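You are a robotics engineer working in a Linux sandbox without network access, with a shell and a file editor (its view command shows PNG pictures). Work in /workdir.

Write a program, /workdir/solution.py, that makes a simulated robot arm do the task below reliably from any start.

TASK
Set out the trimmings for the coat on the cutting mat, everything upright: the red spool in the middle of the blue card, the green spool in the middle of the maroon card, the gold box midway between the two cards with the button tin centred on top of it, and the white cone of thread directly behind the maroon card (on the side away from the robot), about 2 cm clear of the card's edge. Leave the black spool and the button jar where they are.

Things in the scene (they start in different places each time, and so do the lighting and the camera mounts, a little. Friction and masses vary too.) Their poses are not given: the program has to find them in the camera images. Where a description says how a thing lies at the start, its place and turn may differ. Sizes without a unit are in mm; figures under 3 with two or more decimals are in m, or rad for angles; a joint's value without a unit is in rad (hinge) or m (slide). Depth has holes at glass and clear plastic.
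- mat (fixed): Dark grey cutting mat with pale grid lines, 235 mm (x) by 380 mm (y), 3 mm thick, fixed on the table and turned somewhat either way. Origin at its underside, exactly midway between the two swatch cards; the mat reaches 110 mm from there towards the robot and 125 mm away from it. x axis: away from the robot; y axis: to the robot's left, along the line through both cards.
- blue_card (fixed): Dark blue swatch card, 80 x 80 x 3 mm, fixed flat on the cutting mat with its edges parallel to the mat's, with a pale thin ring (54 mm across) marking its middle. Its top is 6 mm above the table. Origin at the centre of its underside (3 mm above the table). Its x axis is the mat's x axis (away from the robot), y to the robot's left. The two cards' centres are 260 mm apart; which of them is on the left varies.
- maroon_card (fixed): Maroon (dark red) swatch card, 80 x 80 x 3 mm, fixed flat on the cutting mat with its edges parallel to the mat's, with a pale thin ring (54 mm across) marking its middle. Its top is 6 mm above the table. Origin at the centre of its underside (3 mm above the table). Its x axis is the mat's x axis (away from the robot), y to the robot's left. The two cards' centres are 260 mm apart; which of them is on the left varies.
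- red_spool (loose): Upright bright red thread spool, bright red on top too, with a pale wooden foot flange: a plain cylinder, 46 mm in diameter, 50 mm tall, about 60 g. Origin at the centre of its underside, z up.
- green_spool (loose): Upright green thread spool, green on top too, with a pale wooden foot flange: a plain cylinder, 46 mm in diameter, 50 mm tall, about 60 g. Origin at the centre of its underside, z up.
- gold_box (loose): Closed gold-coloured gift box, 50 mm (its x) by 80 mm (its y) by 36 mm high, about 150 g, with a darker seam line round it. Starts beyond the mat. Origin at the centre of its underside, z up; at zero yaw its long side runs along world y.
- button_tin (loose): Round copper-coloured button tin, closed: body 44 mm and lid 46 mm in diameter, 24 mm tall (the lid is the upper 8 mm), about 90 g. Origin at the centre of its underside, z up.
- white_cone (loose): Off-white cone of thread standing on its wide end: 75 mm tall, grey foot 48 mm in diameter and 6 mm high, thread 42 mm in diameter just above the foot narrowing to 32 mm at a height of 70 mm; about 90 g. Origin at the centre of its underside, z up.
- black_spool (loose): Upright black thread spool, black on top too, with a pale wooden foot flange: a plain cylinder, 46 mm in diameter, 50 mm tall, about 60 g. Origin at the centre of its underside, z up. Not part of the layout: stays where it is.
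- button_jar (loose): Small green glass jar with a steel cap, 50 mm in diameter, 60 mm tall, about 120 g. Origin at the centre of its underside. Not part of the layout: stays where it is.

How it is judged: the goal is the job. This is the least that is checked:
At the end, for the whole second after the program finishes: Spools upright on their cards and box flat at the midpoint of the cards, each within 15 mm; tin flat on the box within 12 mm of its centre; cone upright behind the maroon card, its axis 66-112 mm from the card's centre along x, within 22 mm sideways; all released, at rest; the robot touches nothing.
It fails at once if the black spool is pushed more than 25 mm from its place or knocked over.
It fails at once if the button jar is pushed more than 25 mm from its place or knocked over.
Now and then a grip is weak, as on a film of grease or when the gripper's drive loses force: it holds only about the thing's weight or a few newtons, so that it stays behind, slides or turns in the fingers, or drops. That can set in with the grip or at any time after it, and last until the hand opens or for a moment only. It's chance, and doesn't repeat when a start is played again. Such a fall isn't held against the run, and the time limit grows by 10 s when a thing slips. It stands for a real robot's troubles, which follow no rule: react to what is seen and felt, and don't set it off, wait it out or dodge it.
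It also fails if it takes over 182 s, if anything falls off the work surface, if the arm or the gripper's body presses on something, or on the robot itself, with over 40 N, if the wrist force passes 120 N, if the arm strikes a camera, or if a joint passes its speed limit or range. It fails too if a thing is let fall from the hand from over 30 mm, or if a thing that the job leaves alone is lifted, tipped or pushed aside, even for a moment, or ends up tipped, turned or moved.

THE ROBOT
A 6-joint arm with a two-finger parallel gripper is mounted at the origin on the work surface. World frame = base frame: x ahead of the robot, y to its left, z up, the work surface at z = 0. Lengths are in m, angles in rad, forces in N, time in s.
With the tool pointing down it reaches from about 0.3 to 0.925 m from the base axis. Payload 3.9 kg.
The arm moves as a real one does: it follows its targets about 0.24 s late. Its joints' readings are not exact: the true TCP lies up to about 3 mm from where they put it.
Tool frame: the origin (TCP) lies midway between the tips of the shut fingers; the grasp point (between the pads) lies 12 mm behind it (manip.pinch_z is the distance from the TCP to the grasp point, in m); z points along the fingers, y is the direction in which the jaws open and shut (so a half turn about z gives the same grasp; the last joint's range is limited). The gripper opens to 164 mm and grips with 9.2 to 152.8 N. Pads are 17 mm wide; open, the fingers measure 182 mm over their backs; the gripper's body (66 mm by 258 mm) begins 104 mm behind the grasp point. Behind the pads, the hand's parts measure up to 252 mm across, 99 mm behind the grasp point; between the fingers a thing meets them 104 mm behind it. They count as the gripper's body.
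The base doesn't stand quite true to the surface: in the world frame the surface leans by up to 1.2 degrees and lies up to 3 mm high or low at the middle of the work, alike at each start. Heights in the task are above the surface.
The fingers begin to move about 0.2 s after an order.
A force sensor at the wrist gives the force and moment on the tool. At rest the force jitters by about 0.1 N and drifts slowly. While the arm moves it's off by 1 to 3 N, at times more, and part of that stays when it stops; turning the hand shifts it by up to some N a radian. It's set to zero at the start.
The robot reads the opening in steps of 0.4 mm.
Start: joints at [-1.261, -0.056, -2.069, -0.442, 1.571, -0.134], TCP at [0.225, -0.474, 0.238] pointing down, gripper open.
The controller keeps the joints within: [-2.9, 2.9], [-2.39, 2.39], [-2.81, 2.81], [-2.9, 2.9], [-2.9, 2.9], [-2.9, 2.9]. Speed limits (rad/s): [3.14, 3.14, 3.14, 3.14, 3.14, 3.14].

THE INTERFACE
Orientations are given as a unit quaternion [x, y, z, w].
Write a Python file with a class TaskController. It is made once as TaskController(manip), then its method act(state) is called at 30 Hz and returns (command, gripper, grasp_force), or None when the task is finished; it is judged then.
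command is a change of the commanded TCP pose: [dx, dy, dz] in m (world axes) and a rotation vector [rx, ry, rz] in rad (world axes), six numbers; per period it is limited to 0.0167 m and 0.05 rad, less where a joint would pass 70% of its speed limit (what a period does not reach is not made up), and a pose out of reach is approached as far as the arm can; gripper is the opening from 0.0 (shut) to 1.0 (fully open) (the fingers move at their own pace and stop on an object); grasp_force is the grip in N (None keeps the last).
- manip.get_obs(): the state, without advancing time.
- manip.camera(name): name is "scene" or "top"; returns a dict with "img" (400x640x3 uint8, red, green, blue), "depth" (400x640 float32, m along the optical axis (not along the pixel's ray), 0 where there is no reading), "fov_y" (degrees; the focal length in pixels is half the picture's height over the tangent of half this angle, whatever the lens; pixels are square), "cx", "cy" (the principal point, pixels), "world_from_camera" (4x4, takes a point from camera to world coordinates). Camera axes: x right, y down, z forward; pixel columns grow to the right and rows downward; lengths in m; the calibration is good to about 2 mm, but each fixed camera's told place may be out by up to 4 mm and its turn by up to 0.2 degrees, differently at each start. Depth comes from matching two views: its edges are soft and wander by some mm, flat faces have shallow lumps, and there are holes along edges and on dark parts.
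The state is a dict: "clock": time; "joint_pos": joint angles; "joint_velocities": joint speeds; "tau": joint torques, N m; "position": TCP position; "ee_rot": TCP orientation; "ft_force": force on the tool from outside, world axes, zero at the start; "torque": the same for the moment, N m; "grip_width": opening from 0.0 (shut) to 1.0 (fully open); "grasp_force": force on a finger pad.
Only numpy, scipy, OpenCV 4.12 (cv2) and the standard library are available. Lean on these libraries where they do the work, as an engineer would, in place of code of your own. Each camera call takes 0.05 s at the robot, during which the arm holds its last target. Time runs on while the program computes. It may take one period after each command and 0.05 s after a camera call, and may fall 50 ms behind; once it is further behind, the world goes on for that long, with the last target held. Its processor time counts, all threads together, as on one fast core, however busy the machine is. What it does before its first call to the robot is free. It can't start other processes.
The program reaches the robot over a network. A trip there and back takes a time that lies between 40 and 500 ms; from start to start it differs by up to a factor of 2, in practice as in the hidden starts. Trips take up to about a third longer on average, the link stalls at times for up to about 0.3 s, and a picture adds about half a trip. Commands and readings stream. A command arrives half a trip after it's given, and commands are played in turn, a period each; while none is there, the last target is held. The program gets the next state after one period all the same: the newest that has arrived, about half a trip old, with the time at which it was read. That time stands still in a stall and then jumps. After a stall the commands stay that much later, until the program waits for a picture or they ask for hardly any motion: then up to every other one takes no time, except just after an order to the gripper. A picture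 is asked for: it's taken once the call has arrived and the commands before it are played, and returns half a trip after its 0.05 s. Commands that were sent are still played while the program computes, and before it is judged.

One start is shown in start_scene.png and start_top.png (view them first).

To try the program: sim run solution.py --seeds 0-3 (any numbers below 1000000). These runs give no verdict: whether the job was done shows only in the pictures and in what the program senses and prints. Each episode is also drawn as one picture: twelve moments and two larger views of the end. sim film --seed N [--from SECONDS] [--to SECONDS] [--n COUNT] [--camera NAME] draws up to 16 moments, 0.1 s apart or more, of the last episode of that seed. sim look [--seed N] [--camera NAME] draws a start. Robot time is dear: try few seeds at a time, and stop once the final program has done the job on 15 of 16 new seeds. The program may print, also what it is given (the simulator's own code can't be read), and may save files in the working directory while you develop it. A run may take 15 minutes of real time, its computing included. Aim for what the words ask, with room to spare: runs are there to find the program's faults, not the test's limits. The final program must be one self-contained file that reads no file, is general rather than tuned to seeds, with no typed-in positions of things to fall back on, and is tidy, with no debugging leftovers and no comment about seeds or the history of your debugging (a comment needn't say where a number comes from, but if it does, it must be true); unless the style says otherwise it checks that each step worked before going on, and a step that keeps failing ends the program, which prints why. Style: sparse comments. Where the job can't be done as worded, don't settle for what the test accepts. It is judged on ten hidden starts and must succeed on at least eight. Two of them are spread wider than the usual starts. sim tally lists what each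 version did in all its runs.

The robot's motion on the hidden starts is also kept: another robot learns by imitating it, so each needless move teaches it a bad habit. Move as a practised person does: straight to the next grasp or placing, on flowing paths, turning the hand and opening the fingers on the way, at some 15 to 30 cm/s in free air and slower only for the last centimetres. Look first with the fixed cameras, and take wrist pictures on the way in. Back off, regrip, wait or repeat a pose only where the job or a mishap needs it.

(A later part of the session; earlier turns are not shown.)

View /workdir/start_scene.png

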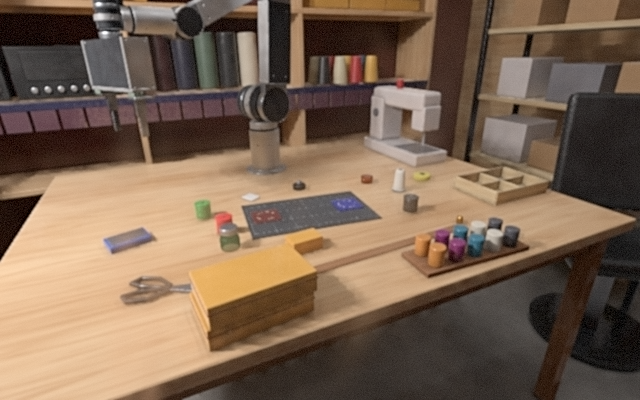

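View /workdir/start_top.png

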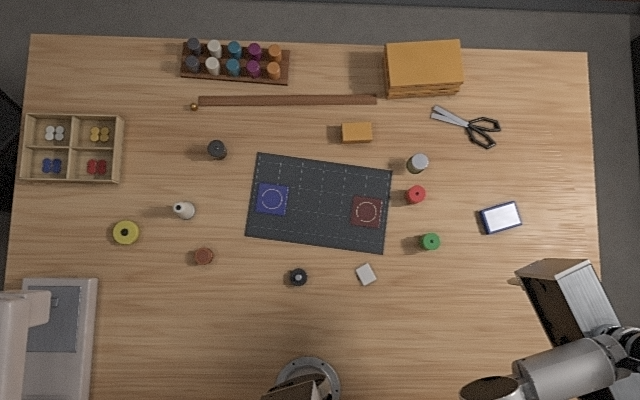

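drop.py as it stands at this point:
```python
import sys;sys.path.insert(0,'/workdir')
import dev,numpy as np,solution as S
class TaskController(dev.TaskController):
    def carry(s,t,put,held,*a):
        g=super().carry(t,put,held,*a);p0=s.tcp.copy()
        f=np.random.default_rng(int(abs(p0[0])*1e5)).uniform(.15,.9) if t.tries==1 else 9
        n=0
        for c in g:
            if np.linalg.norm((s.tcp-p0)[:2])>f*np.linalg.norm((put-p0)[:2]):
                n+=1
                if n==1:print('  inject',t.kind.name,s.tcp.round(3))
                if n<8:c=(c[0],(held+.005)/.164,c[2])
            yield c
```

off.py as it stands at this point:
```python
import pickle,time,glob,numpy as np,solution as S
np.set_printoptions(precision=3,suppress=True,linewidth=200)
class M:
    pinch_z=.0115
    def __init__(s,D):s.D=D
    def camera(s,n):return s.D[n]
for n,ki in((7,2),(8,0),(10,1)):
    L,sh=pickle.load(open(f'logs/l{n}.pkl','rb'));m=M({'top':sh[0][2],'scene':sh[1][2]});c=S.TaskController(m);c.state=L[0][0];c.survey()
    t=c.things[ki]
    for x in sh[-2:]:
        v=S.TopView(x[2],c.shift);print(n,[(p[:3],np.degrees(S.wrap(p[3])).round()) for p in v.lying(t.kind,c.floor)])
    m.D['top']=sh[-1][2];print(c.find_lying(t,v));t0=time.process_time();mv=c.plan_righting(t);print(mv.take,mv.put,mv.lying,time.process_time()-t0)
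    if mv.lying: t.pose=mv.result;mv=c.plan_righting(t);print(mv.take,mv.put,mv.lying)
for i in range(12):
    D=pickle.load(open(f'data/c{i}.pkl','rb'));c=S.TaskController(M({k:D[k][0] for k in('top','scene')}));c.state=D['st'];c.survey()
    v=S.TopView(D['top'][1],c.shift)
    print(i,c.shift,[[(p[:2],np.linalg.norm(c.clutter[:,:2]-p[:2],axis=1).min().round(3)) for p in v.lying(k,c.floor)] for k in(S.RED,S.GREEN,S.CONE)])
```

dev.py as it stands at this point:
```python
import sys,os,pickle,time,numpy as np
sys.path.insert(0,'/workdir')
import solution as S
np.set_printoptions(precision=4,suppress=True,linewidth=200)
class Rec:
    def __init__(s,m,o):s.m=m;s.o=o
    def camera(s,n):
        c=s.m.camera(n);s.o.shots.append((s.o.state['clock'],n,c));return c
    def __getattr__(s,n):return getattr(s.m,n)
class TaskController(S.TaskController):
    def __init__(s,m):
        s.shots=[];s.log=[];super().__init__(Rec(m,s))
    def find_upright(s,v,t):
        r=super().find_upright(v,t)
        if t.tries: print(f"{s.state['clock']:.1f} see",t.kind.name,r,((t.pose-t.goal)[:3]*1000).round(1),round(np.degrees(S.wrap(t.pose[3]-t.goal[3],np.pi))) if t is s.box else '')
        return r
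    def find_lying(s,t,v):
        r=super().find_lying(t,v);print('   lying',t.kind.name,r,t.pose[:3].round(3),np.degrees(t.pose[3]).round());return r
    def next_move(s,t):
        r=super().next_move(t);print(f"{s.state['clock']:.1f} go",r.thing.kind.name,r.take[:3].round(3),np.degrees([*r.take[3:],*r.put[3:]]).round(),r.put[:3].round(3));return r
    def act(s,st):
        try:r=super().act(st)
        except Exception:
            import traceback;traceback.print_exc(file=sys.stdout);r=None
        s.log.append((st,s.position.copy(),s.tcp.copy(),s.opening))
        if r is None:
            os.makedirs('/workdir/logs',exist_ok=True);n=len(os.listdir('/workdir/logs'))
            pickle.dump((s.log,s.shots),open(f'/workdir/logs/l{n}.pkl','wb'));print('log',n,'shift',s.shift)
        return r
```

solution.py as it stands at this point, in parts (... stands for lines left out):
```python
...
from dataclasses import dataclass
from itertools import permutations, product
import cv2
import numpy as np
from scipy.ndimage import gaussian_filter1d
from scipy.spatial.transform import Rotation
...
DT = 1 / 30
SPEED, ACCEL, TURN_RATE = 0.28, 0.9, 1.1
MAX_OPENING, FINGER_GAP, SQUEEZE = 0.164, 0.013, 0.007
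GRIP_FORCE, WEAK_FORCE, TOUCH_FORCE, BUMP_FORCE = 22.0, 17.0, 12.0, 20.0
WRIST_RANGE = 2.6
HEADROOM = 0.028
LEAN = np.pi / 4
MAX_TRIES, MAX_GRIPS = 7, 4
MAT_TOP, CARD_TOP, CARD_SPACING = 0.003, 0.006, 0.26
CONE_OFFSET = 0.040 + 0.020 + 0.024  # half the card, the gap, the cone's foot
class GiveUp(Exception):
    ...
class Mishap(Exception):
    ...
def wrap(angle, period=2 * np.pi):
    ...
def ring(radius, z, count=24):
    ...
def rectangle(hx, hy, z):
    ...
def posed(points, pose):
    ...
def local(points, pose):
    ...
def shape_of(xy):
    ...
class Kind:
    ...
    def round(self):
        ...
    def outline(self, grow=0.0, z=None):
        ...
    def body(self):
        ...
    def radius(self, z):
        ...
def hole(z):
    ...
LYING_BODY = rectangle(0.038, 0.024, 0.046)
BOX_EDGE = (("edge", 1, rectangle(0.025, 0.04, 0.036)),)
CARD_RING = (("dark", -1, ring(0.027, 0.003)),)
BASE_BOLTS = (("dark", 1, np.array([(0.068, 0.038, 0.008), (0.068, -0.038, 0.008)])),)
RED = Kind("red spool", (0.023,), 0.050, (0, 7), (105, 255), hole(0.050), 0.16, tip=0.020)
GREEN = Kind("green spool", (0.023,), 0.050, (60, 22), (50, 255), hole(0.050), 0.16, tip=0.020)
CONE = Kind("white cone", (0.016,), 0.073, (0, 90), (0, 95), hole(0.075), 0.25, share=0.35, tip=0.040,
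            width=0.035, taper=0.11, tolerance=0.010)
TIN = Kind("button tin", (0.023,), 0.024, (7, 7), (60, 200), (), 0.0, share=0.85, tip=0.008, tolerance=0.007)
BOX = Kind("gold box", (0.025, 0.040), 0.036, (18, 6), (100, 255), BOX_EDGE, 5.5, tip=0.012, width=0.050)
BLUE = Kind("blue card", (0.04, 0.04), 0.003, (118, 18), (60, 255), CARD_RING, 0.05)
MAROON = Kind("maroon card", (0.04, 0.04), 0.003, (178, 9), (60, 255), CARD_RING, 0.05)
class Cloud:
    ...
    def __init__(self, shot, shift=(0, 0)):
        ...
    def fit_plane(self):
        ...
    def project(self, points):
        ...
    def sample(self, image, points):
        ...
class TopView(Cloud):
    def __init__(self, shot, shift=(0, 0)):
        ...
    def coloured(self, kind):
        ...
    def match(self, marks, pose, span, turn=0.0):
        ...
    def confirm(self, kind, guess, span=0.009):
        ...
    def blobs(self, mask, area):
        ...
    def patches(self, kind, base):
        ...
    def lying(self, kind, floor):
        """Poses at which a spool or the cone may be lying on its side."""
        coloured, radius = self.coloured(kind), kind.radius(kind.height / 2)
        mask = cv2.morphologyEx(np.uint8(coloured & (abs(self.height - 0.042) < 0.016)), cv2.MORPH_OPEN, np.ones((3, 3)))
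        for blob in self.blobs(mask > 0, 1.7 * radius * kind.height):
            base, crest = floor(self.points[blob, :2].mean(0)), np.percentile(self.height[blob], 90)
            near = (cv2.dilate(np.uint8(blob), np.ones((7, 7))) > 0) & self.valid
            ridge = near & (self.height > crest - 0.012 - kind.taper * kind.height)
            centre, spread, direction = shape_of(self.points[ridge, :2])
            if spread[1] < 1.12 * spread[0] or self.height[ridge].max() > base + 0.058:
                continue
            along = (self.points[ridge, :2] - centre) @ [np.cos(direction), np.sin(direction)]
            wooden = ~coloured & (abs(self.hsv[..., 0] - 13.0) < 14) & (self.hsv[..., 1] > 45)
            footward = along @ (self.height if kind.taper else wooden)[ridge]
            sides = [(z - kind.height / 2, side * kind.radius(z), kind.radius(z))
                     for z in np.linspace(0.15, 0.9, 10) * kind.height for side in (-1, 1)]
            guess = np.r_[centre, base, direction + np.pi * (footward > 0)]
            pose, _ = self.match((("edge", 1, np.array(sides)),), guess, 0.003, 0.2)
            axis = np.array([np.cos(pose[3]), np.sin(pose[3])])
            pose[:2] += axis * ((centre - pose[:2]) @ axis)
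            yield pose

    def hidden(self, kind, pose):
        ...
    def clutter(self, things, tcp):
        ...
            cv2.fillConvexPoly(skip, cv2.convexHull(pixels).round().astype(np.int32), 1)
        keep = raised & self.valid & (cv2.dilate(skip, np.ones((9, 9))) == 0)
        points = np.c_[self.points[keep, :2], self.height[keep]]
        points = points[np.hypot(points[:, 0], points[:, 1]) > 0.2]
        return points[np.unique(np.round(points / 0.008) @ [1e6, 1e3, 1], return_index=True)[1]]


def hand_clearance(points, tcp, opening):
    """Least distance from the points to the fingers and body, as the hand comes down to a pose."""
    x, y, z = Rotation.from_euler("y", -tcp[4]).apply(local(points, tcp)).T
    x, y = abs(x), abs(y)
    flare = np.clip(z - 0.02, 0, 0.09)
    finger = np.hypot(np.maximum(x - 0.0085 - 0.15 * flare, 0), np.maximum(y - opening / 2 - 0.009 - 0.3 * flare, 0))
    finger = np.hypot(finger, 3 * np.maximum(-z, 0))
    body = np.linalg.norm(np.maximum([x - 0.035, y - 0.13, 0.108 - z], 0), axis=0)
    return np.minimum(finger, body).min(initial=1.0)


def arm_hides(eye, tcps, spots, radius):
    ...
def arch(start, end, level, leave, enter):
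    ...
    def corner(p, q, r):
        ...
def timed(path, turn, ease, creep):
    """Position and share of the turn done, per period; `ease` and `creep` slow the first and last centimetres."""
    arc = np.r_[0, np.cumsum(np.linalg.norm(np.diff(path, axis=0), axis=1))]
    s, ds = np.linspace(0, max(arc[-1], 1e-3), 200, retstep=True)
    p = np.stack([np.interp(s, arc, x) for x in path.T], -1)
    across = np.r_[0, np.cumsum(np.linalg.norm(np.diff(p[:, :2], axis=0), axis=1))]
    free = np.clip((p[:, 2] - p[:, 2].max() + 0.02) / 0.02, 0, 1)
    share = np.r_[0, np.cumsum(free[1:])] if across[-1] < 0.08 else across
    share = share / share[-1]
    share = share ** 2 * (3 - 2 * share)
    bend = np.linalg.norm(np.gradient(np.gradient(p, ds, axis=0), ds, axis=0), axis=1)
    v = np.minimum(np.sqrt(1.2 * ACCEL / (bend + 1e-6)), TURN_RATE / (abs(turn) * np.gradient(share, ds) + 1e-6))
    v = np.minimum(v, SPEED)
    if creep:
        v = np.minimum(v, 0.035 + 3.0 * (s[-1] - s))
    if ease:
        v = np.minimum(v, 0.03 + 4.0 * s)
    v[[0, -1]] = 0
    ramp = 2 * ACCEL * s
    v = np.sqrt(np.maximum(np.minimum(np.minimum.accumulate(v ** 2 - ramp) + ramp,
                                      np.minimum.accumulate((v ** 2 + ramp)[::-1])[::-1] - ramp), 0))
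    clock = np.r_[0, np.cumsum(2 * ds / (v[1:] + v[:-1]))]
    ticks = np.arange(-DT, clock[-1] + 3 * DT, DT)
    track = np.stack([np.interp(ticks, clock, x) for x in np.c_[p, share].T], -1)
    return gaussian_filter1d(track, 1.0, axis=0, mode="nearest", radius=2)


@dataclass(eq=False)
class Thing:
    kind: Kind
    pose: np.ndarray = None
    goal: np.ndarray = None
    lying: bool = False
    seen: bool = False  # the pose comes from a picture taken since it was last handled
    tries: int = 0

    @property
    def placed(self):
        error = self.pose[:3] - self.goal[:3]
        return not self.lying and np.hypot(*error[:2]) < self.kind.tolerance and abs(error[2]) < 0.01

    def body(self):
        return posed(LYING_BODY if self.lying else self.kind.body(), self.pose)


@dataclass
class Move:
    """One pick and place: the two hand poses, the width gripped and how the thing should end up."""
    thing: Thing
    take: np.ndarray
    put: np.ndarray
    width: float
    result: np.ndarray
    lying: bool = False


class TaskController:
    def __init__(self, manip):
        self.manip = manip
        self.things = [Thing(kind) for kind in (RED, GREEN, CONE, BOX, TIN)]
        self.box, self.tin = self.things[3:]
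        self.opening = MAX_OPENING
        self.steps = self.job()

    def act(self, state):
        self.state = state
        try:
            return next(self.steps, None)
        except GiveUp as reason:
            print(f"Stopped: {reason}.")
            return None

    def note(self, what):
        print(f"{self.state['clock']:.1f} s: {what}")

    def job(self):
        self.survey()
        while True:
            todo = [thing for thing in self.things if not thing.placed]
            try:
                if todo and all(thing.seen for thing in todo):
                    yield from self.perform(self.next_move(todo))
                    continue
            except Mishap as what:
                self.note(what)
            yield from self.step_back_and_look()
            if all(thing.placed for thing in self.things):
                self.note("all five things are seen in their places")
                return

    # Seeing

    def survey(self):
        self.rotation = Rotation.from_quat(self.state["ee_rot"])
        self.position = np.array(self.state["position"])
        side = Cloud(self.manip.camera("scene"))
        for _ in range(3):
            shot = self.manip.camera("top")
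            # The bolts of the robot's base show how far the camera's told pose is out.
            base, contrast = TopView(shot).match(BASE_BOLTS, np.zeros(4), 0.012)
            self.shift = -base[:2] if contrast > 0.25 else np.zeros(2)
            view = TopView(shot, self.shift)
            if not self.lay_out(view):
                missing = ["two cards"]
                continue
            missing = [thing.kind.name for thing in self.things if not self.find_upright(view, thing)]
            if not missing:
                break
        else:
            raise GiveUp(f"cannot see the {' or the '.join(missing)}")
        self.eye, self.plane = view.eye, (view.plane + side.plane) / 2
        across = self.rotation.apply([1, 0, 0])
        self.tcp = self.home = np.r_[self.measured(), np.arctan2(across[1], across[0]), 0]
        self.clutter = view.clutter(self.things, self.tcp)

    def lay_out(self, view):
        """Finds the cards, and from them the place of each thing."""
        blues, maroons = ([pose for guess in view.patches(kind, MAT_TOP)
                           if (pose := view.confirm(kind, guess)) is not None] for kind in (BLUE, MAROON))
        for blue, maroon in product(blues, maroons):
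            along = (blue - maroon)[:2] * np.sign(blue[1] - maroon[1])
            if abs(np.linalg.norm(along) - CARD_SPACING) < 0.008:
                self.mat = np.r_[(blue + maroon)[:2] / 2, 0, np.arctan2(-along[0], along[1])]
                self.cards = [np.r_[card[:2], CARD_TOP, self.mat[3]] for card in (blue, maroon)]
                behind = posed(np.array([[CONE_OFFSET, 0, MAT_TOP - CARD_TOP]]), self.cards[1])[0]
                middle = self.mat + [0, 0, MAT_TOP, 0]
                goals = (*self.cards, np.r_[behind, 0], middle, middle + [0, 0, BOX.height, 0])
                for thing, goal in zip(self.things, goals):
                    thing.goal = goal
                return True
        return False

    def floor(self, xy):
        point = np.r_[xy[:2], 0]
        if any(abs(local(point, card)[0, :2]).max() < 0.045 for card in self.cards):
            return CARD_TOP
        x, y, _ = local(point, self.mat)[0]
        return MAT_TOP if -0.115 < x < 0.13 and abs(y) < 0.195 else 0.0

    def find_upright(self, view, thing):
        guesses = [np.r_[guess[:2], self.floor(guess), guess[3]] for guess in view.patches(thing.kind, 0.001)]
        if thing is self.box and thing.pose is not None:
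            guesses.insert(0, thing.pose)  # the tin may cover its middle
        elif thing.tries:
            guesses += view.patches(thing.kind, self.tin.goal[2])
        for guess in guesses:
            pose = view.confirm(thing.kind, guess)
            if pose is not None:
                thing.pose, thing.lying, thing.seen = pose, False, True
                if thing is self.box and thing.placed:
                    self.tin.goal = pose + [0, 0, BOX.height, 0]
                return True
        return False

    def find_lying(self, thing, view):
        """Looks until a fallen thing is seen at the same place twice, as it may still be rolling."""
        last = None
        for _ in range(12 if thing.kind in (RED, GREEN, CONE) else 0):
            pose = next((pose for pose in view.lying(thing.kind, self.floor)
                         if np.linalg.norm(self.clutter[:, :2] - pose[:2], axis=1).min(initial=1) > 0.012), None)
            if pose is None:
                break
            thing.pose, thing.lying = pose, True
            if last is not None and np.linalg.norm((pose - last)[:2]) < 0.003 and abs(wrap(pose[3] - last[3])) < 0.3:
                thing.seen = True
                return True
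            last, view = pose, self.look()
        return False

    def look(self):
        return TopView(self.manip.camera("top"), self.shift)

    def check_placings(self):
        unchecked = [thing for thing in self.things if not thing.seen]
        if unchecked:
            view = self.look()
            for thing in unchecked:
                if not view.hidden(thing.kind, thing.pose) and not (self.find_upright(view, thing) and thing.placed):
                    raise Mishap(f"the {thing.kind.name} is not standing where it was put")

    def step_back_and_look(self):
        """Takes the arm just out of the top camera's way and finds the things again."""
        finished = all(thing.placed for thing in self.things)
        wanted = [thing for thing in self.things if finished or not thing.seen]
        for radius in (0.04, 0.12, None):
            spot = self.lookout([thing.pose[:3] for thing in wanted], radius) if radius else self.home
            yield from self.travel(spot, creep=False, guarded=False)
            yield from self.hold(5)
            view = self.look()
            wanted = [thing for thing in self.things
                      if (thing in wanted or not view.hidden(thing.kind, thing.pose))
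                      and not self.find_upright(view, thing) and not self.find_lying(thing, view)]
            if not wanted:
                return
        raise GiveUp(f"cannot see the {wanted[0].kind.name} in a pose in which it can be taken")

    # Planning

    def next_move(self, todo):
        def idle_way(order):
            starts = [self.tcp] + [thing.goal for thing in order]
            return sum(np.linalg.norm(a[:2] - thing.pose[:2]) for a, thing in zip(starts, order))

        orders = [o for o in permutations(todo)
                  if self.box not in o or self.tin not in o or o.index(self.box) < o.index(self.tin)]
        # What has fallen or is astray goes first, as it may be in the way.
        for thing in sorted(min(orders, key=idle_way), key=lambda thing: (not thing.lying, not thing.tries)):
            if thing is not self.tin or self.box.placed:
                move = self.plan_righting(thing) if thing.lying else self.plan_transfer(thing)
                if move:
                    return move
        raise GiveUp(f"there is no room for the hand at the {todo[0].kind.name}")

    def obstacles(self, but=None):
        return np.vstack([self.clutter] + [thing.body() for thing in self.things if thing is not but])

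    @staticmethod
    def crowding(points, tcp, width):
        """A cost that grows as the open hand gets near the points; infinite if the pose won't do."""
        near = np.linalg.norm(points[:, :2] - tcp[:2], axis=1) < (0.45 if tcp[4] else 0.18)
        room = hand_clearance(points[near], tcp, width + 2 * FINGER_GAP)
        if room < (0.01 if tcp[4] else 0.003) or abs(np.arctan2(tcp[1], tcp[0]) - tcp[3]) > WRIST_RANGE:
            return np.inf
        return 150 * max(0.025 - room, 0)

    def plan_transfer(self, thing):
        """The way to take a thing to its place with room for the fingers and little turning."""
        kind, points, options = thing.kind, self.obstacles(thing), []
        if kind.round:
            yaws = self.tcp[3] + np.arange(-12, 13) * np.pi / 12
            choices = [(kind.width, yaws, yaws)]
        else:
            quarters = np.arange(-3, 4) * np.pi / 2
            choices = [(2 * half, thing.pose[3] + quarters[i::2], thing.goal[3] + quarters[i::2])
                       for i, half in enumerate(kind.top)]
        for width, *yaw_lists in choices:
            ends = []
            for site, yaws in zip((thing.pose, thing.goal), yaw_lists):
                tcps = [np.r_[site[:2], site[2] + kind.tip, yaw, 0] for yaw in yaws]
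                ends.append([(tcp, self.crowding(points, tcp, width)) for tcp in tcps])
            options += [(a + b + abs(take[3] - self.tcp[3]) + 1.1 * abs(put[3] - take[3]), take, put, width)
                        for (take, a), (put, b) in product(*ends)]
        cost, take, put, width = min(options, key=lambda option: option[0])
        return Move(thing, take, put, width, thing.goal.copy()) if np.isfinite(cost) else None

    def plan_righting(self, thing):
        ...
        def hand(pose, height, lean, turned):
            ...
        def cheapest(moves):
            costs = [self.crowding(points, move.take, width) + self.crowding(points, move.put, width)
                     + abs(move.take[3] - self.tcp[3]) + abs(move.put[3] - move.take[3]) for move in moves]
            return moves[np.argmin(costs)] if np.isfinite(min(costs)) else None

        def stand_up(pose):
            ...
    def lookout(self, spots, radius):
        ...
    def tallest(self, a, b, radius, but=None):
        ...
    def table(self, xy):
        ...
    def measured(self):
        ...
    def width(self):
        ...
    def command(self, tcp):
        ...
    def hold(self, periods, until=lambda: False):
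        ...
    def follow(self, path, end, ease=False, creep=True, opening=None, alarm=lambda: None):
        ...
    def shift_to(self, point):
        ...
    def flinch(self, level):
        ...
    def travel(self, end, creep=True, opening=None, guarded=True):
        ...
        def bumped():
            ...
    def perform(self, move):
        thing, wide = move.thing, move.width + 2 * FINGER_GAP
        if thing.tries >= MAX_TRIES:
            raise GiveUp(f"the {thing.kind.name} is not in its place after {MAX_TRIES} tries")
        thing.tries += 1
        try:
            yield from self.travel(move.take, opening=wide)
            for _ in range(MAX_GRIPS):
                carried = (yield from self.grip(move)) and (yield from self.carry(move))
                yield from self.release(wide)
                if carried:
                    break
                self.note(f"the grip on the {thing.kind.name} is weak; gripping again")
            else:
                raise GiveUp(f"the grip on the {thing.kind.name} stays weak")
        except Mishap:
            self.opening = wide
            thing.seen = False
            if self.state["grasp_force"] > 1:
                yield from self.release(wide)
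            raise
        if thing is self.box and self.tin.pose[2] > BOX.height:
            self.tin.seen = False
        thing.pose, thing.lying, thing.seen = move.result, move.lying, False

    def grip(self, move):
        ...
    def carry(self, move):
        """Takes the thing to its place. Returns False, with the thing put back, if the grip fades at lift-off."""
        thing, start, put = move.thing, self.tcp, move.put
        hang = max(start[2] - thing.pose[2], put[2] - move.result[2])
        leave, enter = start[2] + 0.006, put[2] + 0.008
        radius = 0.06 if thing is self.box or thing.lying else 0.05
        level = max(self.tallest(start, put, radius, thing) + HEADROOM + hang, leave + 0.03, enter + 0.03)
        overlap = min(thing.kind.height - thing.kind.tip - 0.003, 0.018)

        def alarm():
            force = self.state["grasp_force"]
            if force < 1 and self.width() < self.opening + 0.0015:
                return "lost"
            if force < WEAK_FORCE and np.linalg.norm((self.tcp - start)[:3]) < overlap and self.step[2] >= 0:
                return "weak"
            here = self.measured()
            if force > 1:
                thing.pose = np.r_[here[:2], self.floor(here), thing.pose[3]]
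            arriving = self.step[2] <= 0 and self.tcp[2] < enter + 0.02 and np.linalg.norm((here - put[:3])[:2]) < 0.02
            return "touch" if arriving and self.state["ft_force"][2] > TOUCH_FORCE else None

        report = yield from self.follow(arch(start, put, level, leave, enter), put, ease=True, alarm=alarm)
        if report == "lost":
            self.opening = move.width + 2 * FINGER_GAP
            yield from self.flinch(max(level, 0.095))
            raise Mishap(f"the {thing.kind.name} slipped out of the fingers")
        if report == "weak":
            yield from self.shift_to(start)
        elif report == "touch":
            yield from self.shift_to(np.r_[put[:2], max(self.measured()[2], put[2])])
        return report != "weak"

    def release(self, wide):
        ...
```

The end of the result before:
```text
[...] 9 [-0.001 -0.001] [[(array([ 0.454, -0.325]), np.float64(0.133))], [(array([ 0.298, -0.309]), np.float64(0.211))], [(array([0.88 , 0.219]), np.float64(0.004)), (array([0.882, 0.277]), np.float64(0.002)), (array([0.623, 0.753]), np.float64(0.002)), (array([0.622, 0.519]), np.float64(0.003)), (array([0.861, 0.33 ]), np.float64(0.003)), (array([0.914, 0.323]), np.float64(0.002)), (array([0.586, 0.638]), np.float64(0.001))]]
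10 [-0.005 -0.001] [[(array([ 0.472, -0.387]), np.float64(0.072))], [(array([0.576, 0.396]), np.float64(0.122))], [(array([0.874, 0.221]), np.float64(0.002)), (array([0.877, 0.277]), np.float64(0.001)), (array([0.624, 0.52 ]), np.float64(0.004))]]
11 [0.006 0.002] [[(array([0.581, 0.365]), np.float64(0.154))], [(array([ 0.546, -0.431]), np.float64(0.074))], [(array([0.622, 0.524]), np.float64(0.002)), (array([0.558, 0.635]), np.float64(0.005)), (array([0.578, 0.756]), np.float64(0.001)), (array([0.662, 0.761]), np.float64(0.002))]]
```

```bash
cd /workdir; python3 - <<'E'
s=open('solution.py').read()
def rep(a,b,n=1):
    global s
    assert s.count(a)==n,(a,s.count(a))
    s=s.replace(a,b)
rep("            if spread[1] < 1.12 * spread[0] or self.height[ridge].max() > base + 0.058:\n","            print('R',kind.name,centre.round(2),round(spread[1]/spread[0],2),(spread*1000).round(1),round(crest-base,3),self.match(hole(2*radius),np.r_[centre,base,0],.005)[1].round(2),np.median(self.hsv[blob],0)) #DBG\n            if spread[1] < 1.12 * spread[0] or self.height[ridge].max() > base + 0.058:\n")
open('tmp_s.py','w').write(s)
E
sed 's/import pickle,time,glob,numpy as np,solution as S/import pickle,time,glob,numpy as np,tmp_s as S/' off.py > off2.py; python3 off2.py | grep '^R' | awk '!/white/ || NR<30' | head -70
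```

```text
R white cone [0.88 0.28] 2.93 [ 8.8 25.9] 0.056 0.22 [ 15.  32. 175.]
R white cone [0.62 0.76] 8.65 [ 6.1 53.1] 0.037 0.11 [ 15.  82. 169.]
R white cone [0.88 0.33] 3.12 [ 8.5 26.4] 0.054 0.3 [11.  22.5 83. ]
R white cone [0.66 0.17] 1.97 [10.3 20.2] 0.041 -0.01 [ 15.  18. 182.]
R white cone [ 0.5  -0.35] 1.16 [10.7 12.4] 0.051 0.08 [12. 24. 95.]
R white cone [0.85 0.22] 1.49 [ 8.9 13.3] 0.055 0.02 [98.  62.  94.5]
R white cone [0.47 0.18] 1.03 [12.3 12.6] 0.049 0.46 [ 56.  79. 127.]
R white cone [0.57 0.52] 1.16 [25.4 29.3] 0.037 -0.02 [ 15.  82. 190.]
R white cone [0.88 0.33] 2.88 [ 8.9 25.7] 0.054 0.31 [11. 24. 83.]
R white cone [0.88 0.28] 2.68 [ 9.1 24.3] 0.056 0.2 [ 15.   32.5 174. ]
R white cone [0.62 0.76] 8.49 [ 6.3 53.8] 0.036 0.1 [ 15.  80. 180.]
R white cone [0.62 0.53] 8.24 [ 6.6 54.1] 0.036 0.28 [ 14.  83. 186.]
R white cone [0.68 0.16] 2.23 [ 9.2 20.7] 0.042 -0.01 [ 16.  16. 183.]
R white cone [ 0.5  -0.35] 1.01 [11.2 11.4] 0.051 0.09 [12. 25. 94.]
R white cone [0.47 0.18] 1.05 [12.  12.6] 0.05 0.45 [ 55.  80. 126.]
R white cone [0.85 0.22] 1.33 [ 8.6 11.4] 0.055 0.02 [98. 65. 99.]
R white cone [0.88 0.33] 2.88 [ 8.9 25.7] 0.054 0.31 [11. 24. 83.]
R white cone [0.88 0.28] 2.68 [ 9.1 24.3] 0.056 0.2 [ 15.   32.5 174. ]
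R white cone [0.62 0.76] 8.49 [ 6.3 53.8] 0.036 0.1 [ 15.  80. 180.]
R white cone [0.62 0.53] 8.24 [ 6.6 54.1] 0.036 0.28 [ 14.  83. 186.]
R white cone [0.68 0.16] 2.23 [ 9.2 20.7] 0.042 -0.01 [ 16.  16. 183.]
R white cone [0.88 0.33] 2.88 [ 8.9 25.7] 0.054 0.31 [11. 24. 83.]
R white cone [0.88 0.28] 2.68 [ 9.1 24.3] 0.056 0.2 [ 15.   32.5 174. ]
R white cone [0.62 0.76] 8.49 [ 6.3 53.8] 0.036 0.1 [ 15.  80. 180.]
R white cone [0.62 0.53] 8.24 [ 6.6 54.1] 0.036 0.28 [ 14.  83. 186.]
R white cone [0.68 0.16] 2.23 [ 9.2 20.7] 0.042 -0.01 [ 16.  16. 183.]
R red spool [0.45 0.25] 1.24 [10.3 12.7] 0.045 0.11 [  2.  153.  134.5]
R red spool [0.45 0.25] 1.34 [ 9.3 12.4] 0.045 0.1 [  1.  158.  123.5]
R red spool [0.45 0.25] 1.34 [ 9.3 12.4] 0.045 0.1 [  1.  158.  123.5]
R red spool [0.45 0.25] 1.34 [ 9.3 12.4] 0.045 0.1 [  1.  158.  123.5]
R green spool [0.6  0.06] 1.35 [10.  13.5] 0.043 0.03 [ 57.  102.  108.5]
R green spool [0.6  0.06] 1.4 [ 9.5 13.2] 0.043 0.04 [ 58. 105.  99.]
R green spool [0.6  0.06] 1.4 [ 9.5 13.2] 0.043 0.04 [ 58. 105.  99.]
R green spool [0.6  0.06] 1.4 [ 9.5 13.2] 0.043 0.04 [ 58. 105.  99.]
R red spool [0.37 0.4 ] 1.02 [10.6 10.9] 0.051 0.4 [  1. 151. 167.]
R green spool [ 0.52 -0.29] 1.17 [ 9.6 11.2] 0.052 0.35 [ 58.  91. 152.]
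R red spool [0.35 0.33] 1.08 [10.4 11.2] 0.052 0.45 [  1. 160. 133.]
R green spool [ 0.58 -0.25] 1.15 [10.2 11.7] 0.051 0.47 [ 58. 102. 122.]
R red spool [ 0.62 -0.35] 1.11 [10.2 11.3] 0.052 0.43 [  2. 149. 175.]
R green spool [ 0.41 -0.42] 1.13 [10.3 11.6] 0.052 0.34 [ 57.  94. 128.]
R red spool [ 0.4  -0.23] 1.19 [ 9.8 11.7] 0.05 0.34 [  1. 149. 185.]
R green spool [ 0.57 -0.33] 1.19 [10.2 12.2] 0.048 0.43 [ 58.  95. 148.]
R red spool [ 0.33 -0.35] 1.17 [10.2 11.9] 0.051 0.35 [  2. 144. 181.]
R green spool [ 0.6  -0.35] 1.19 [10.  11.9] 0.051 0.42 [ 57.  95. 144.]
R red spool [0.45 0.29] 1.19 [ 9.9 11.7] 0.051 0.4 [  1. 148. 169.]
R green spool [0.28 0.33] 1.06 [10.5 11.1] 0.051 0.5 [ 59. 104. 120.]
R red spool [ 0.35 -0.36] 1.15 [11.1 12.8] 0.049 0.34 [  2. 149. 169.]
R green spool [0.44 0.32] 1.08 [10.9 11.8] 0.05 0.47 [ 57. 106.  87.]
R red spool [0.39 0.35] 1.26 [10.1 12.7] 0.049 0.33 [  2. 153. 145.]
R green spool [ 0.56 -0.34] 1.1 [10.9 12. ] 0.05 0.31 [ 53.  89. 133.]
R red spool [0.59 0.31] 1.17 [10.3 12.1] 0.05 0.31 [  1.5 143.  150. ]
R green spool [0.3  0.33] 1.13 [ 9.7 10.9] 0.049 0.49 [ 59.  108.5 105. ]
R red spool [ 0.45 -0.32] 1.34 [ 9.4 12.6] 0.051 0.36 [  2. 145. 168.]
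R green spool [ 0.3  -0.31] 1.19 [10.  11.9] 0.05 0.37 [ 55.  96. 123.]
R red spool [ 0.47 -0.39] 1.25 [ 9.6 12. ] 0.05 0.37 [  2.  147.  211.5]
R green spool [0.58 0.4 ] 1.14 [10.4 11.8] 0.049 0.44 [ 57. 102. 126.]
R red spool [0.58 0.37] 1.21 [10.2 12.4] 0.049 0.34 [  2. 150. 174.]
R green spool [ 0.55 -0.43] 1.18 [10.4 12.3] 0.051 0.38 [ 56.  95. 158.]
```

```bash
cd /workdir; rm tmp_s.py off2.py; python3 - <<'E'
s=open('solution.py').read()
def rep(a,b,n=1):
    global s
    assert s.count(a)==n,(a,s.count(a))
    s=s.replace(a,b)
rep('''            if spread[1] < 1.12 * spread[0] or self.height[ridge].max() > base + 0.058:
                continue
''','''            _, bore = self.match(hole(crest), np.r_[centre, 0, 0], 0.005)
            if not 0.2 < spread[1] / kind.height < 0.34 or bore > 0.2 or crest > base + 0.053:
                continue
''')
rep("ridge = near & (self.height > crest - 0.012 -","ridge = near & (self.height > crest - 0.009 -")
rep('''            along = (self.points[ridge, :2] - centre) @''','''            body = near & (self.height > crest - 0.020)
            along = (self.points[body, :2] - self.points[body, :2].mean(0)) @''')
rep("wooden)[ridge]","wooden)[body]")
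rep("guess, 0.003, 0.2)","guess, 0.003, 0.25)")
a=s.index("    def find_lying");b=s.index("    def look(self)")
s=s[:a]+'''    def find_lying(self, view, thing):
        if thing.kind in (RED, GREEN, CONE):
            for pose in view.lying(thing.kind, self.floor):
                if np.linalg.norm(self.clutter[:, :2] - pose[:2], axis=1).min(initial=1) > 0.012:
                    thing.pose, thing.lying, thing.seen = pose, True, True
                    return True
        return False

    def watch_rolling(self, thing):
        """Tells whether a fallen thing comes to rest in sight."""
        for _ in range(20):
            last = thing.pose
            yield from self.hold(20)
            if not self.find_lying(self.look(), thing):
                return False
            if abs(local(thing.pose[:3], last)[0, 1]) < 0.0025 and abs(wrap(thing.pose[3] - last[3])) < 0.3:
                break
        return True

'''+s[b:]
rep('''and not self.find_lying(thing, view)]
''','''and not self.find_lying(view, thing)]
            for thing in self.things:
                if thing.lying and thing not in wanted and not (yield from self.watch_rolling(thing)):
                    wanted.append(thing)
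''')
rep('''    lying: bool = False


class Task''','''    lying: bool = False

    @property
    def wide(self):
        return opening_for(self.thing, self.width)


def opening_for(thing, width):
    return width + 2 * FINGER_GAP * (1.6 if thing.lying else 1)


class Task''')
rep("def crowding(points, tcp, width):","def crowding(points, tcp, opening):")
rep("tcp, width + 2 * FINGER_GAP)","tcp, opening)")
rep("self.crowding(points, tcp, width))","self.crowding(points, tcp, opening_for(thing, width)))")
rep("self.crowding(points, move.take, width) + self.crowding(points, move.put, width)","self.crowding(points, move.take, move.wide) + self.crowding(points, move.put, move.wide)")
rep("thing, wide = move.thing, move.width + 2 * FINGER_GAP","thing, wide = move.thing, move.wide")
rep("self.opening = move.width + 2 * FINGER_GAP","self.opening = move.wide")
open('solution.py','w').write(s)
E
sed -i 's/def find_lying(s,t,v)/def find_lying(s,v,t)/;s/super().find_lying(t,v)/super().find_lying(v,t)/' dev.py; sed -i 's/c.find_lying(t,v)/c.find_lying(v,t)/' off.py; python3 off.py
cat > drop.py <<'E'
import sys;sys.path.insert(0,'/workdir')
import dev,numpy as np,solution as S
class TaskController(dev.TaskController):
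    def carry(s,mv):
        t=mv.thing;put=mv.put
        g=super().carry(mv);p0=s.tcp.copy()
        f=np.random.default_rng(int(abs(p0[0])*1e5)).uniform(.3,.95) if t.tries==1 and t.kind in(S.RED,S.GREEN,S.CONE) else 9
        n=0
        while True:
            try:c=next(g)
            except StopIteration as e:return e.value
            if n or np.linalg.norm((s.tcp-p0)[:2])>f*np.linalg.norm((put-p0)[:2])+1e-3 and f<2:
                n+=1
                if n==1:print('  inject',t.kind.name,s.tcp.round(3))
                if n<5:c=(c[0],(mv.width+.005)/.164,c[2])
            yield c
E
sim run drop.py --seeds 7-9
```

```text
7 [(array([0.665, 0.17 , 0.   ]), np.float64(-127.0))]
7 [(array([0.68 , 0.159, 0.   ]), np.float64(-133.0))]
True
[ 0.68   0.159  0.011 -2.316  0.   ] [ 0.64   0.079  0.012 -1.448  0.   ] True 0.007219499999999934
[ 0.639  0.087  0.014 -1.448  0.785] [ 0.641  0.07   0.03  -1.448 -0.895] False
8 [(array([0.446, 0.249, 0.006]), np.float64(-178.0))]
8 [(array([0.446, 0.248, 0.006]), np.float64(-174.0))]
True
[0.446 0.248 0.02  0.105 0.   ] [ 0.446  0.128  0.017 -1.292  0.   ] True 0.008930069999999901
[ 0.449  0.12   0.02  -1.292 -0.785] [ 0.444  0.135  0.021 -1.292  0.785] False
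10 [(array([0.601, 0.062, 0.003]), np.float64(-24.0))]
10 [(array([0.6  , 0.062, 0.003]), np.float64(-23.0))]
True
[ 0.6    0.062  0.017 -0.396  0.   ] [ 0.56   0.022  0.017 -1.531  0.   ] True 0.007264700000000124
[ 0.56   0.03   0.02  -1.531  0.785] [ 0.561  0.014  0.021 -1.531 -0.785] False
0 [-0.002 -0.002] [[], [], []]
1 [-0.005 -0.001] [[], [], []]
2 [ 0.003 -0.007] [[], [], []]
3 [0.003 0.001] [[], [], []]
4 [-0.001  0.001] [[], [], []]
5 [0.002 0.003] [[], [], []]
6 [ 0.002 -0.001] [[], [], []]
7 [0.001 0.003] [[], [], []]
8 [-0.     0.001] [[], [], []]
9 [-0.001 -0.001] [[], [], []]
10 [-0.005 -0.001] [[], [], []]
11 [0.006 0.002] [[], [], []]
seed 7: ran (64.48 s, 0.23 s of it while the program computed)
  peaks (forces smoothed over 0.04 s; joint_speed as a share of its limit): {'wrist_N': 72.48, 'joint_speed': 0.43}
  printed:
    0.0 go gold box [ 0.667 -0.094  0.012] [-48.   0. -95.   0.] [0.461 0.048 0.015]
    5.0 s: the grip on the gold box is weak; gripping again
    8.2 go green spool [0.275 0.331 0.02 ] [-95.   0. -95.   0.] [0.471 0.177 0.026]
    10.7 see gold box True [-1.  -1.5  0. ] -1
      inject green spool [ 0.392  0.24   0.064 -1.65   0.   ]
    13.5 s: the green spool slipped out of the fingers
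    14.8 see green spool True [-74.2  53.4  -3. ] 
    14.8 see gold box True [-1.  -1.5  0. ] -1
    14.8 go green spool [0.397 0.231 0.023] [-95.   0. -95.   0.] [0.471 0.177 0.026]
    18.9 go white cone [0.536 0.29  0.04 ] [-95.   0. -95.   0.] [0.555 0.171 0.043]
    20.8 see green spool True [-1.   0.2  0. ] 
      inject white cone [ 0.549  0.207  0.08  -1.65   0.   ]
    23.5 go red spool [0.447 0.291 0.02 ] [-95.   0. -95.   0.] [ 0.45  -0.082  0.026]
    25.3 see white cone False [0. 0. 0.] 
    25.3 s: the white cone is not standing where it was put
    26.8 see red spool True [ -6.  375.3  -6. ] 
    26.8 see green spool True [-0.9  0.4  0. ] 
    26.8 see white cone False [0. 0. 0.] 
       lying white cone True [0.556 0.17  0.003] 299.0
    26.8 see gold box True [-1.  -1.5  0. ] -1
       lying white cone True [0.557 0.169 0.003] 298.0
    27.7 go white cone [0.557 0.169 0.014] [-62.   0. -82.   0.] [0.637 0.089 0.012]
    34.0 see white cone False [ 82.1 -81.7  -3. ] 
       lying white cone True [0.636 0.093 0.   ] 280.0
       lying white cone True [0.636 0.093 0.   ] 279.0
    34.9 go white cone [0.635 0.101 0.014] [-81.  45. -81. -51.] [0.638 0.084 0.03 ]
    44.2 see green spool True [-1.1  0.7  0. ] 
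    44.2 see white cone True [ 83.7 -78.1  -3. ] 
    44.2 go red spool [0.444 0.293 0.02 ] [-81.   0. -81.   0.] [ 0.45  -0.082  0.026]
    49.8 go white cone [0.638 0.093 0.04 ] [-66.   0. -66.   0.] [0.555 0.171 0.043]
    54.5 go button tin [ 0.402 -0.262  0.008] [-66.   0. -66.   0.] [0.46  0.046 0.047]
    57.6 see red spool True [0.5 0.3 0. ] 
    57.6 see white cone True [ 0.  -0.5  0. ] 
    62.8 see red spool True [1.  0.4 0. ] 
    62.8 see green spool True [-0.9  0.4  0. ] 
    62.8 see white cone True [-0.1 -2.5  0. ] 
    62.8 see gold box True [-1. -2.  0.] -1
    62.8 see button tin True [-0.  -0.1  0. ] 
    62.8 s: all five things are seen in their places
    log 11 shift [0.002 0.003]
seed 8: ran (88.9 s, 0.23 s of it while the program computed)
  peaks (forces smoothed over 0.04 s; joint_speed as a share of its limit): {'wrist_N': 25.62, 'joint_speed': 0.41}
  printed:
    0.0 go white cone [ 0.375 -0.363  0.04 ] [-65.   0. -65.   0.] [ 0.534 -0.038  0.043]
      inject white cone [ 0.497 -0.113  0.081 -1.127  0.   ]
    5.4 s: the white cone slipped out of the fingers
    6.5 see white cone True [-22.3 -77.   -3. ] 
    6.5 go white cone [ 0.512 -0.115  0.04 ] [-65.   0. -65.   0.] [ 0.534 -0.038  0.043]
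    10.9 go gold box [0.653 0.001 0.012] [-94.   0. -85.   0.] [0.44  0.085 0.015]
    16.1 go red spool [0.593 0.311 0.02 ] [-85.   0. -85.   0.] [0.428 0.214 0.026]
      inject red spool [ 0.504  0.259  0.064 -1.486  0.   ]
    20.5 s: the red spool slipped out of the fingers
    21.7 see red spool False [91.7 54.3 -3. ] 
       lying red spool True [0.454 0.248 0.006] -176.0
    21.7 see white cone True [-1.9  5.4  0. ] 
    21.7 see gold box True [0.  0.5 0. ] 0
       lying red spool True [0.454 0.246 0.006] -163.0
    22.6 go red spool [0.454 0.246 0.02 ] [ 17.   0. -71.   0.] [0.614 0.206 0.014]
    30.6 see red spool False [185.8  -8.   -6. ] 
       lying red spool True [0.614 0.203 0.   ] 108.0
    30.6 see white cone True [-2.   7.7  0. ] 
    30.6 see gold box True [0.  0.5 0. ] 0
       lying red spool True [0.614 0.203 0.   ] 107.0
    31.5 go red spool [0.617 0.195 0.017] [-73. -45. -73.  45.] [0.612 0.21  0.018]
    40.3 see red spool True [185.8  -8.1  -6. ] 
    40.3 see white cone True [-1.7  5.6  0. ] 
    40.3 go red spool [0.614 0.206 0.02 ] [-73.   0. -73.   0.] [0.428 0.214 0.026]
    44.9 go button tin [0.533 0.39  0.008] [-73.   0. -73.   0.] [0.44  0.085 0.047]
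    50.5 go green spool [0.301 0.331 0.02 ] [-43.   0. -43.   0.] [ 0.451 -0.045  0.026]
    52.8 see red spool True [-0.5  0.3  0. ] 
    52.8 see button tin True [ 3.3 -1.1  0. ] 
      inject green spool [ 0.38   0.132  0.111 -0.742  0.   ]
    55.7 s: the green spool slipped out of the fingers
    56.4 see red spool True [-0.5  0.4  0. ] 
    56.4 see green spool False [-76.2 197.7  -3. ] 
       lying green spool True [0.361 0.032 0.003] 247.0
    56.4 see gold box True [0.  0.5 0. ] -1
    56.4 see button tin True [ 3.  -1.7  0. ] 
       lying green spool True [0.361 0.032 0.003] 248.0
    57.4 go green spool [0.361 0.032 0.016] [-112.    0. -113.    0.] [ 0.401 -0.168  0.014]
    64.3 see red spool True [-0.4  0.2  0. ] 
    64.3 see green spool False [ -49.2 -123.1   -6. ] 
       lying green spool True [ 0.397 -0.163  0.   ] 252.0
    64.3 see white cone True [-1.8  5.6  0. ] 
    64.3 see gold box True [0.  0.5 0. ] -1
    64.3 see button tin True [ 2.4 -1.2  0. ] 
       lying green spool True [ 0.394 -0.165  0.   ] 263.0
       lying green spool True [ 0.393 -0.164  0.   ] 270.0
    66.0 go green spool [ 0.393 -0.156  0.017] [-90.  45. -90. -45.] [ 0.393 -0.172  0.018]
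    69.6 s: the fingers closed to 53 mm at the green spool
    71.6 see red spool True [-0.2  0.3  0. ] 
    71.6 see green spool False [ -57.4 -118.7   -6. ] 
       lying green spool True [ 0.393 -0.168  0.   ] 274.0
    71.6 see white cone True [-1.7  6.5  0. ] 
    71.6 see gold box True [0.  0.5 0. ] -1
    71.6 see button tin True [ 2.4 -1.8  0. ] 
       lying green spool True [ 0.393 -0.167  0.   ] 272.0
    72.5 go green spool [ 0.393 -0.159  0.017] [-88.  45. -88. -45.] [ 0.394 -0.175  0.018]
    81.4 see red spool True [-0.5  0.5  0. ] 
    81.4 see green spool True [ -53.7 -123.8   -6. ] 
    81.4 see white cone True [-1.8  5.3  0. ] 
    81.4 see gold box True [0.  0.5 0. ] -1
    81.4 see button tin True [ 3.6 -0.6  0. ] 
    81.4 go green spool [ 0.397 -0.169  0.02 ] [-133.    0. -133.    0.] [ 0.451 -0.045  0.026]
    87.2 see red spool True [-0.4  0.3  0. ] 
    87.2 see green spool True [-0.5 -0.7  0. ] 
    87.2 see white cone True [-3.9  5.2  0. ] 
    87.2 see gold box True [0.  0.5 0. ] -1
    87.2 see button tin True [ 3.5 -0.2  0. ] 
    87.2 s: all five things are seen in their places
    log 12 shift [-0.     0.001]
seed 9: stopped at 6.13 s: the force at the wrist passed 120 N (6.13 s, 0.14 s of it while the program computed)
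  peaks (forces smoothed over 0.04 s; joint_speed as a share of its limit): {'wrist_N': 121.83, 'joint_speed': 0.18}
  printed:
    0.0 go red spool [ 0.472 -0.39   0.02 ] [-65.   0. -65.   0.] [0.502 0.113 0.026]
      inject red spool [ 0.499  0.06   0.064 -1.127  0.   ]
seed 7 drawn, picture: /workdir/pics/film_26_7.png
seed 8 drawn, picture: /workdir/pics/film_26_8.png
seed 9 drawn, picture: /workdir/pics/film_26_9.png
3 run
```

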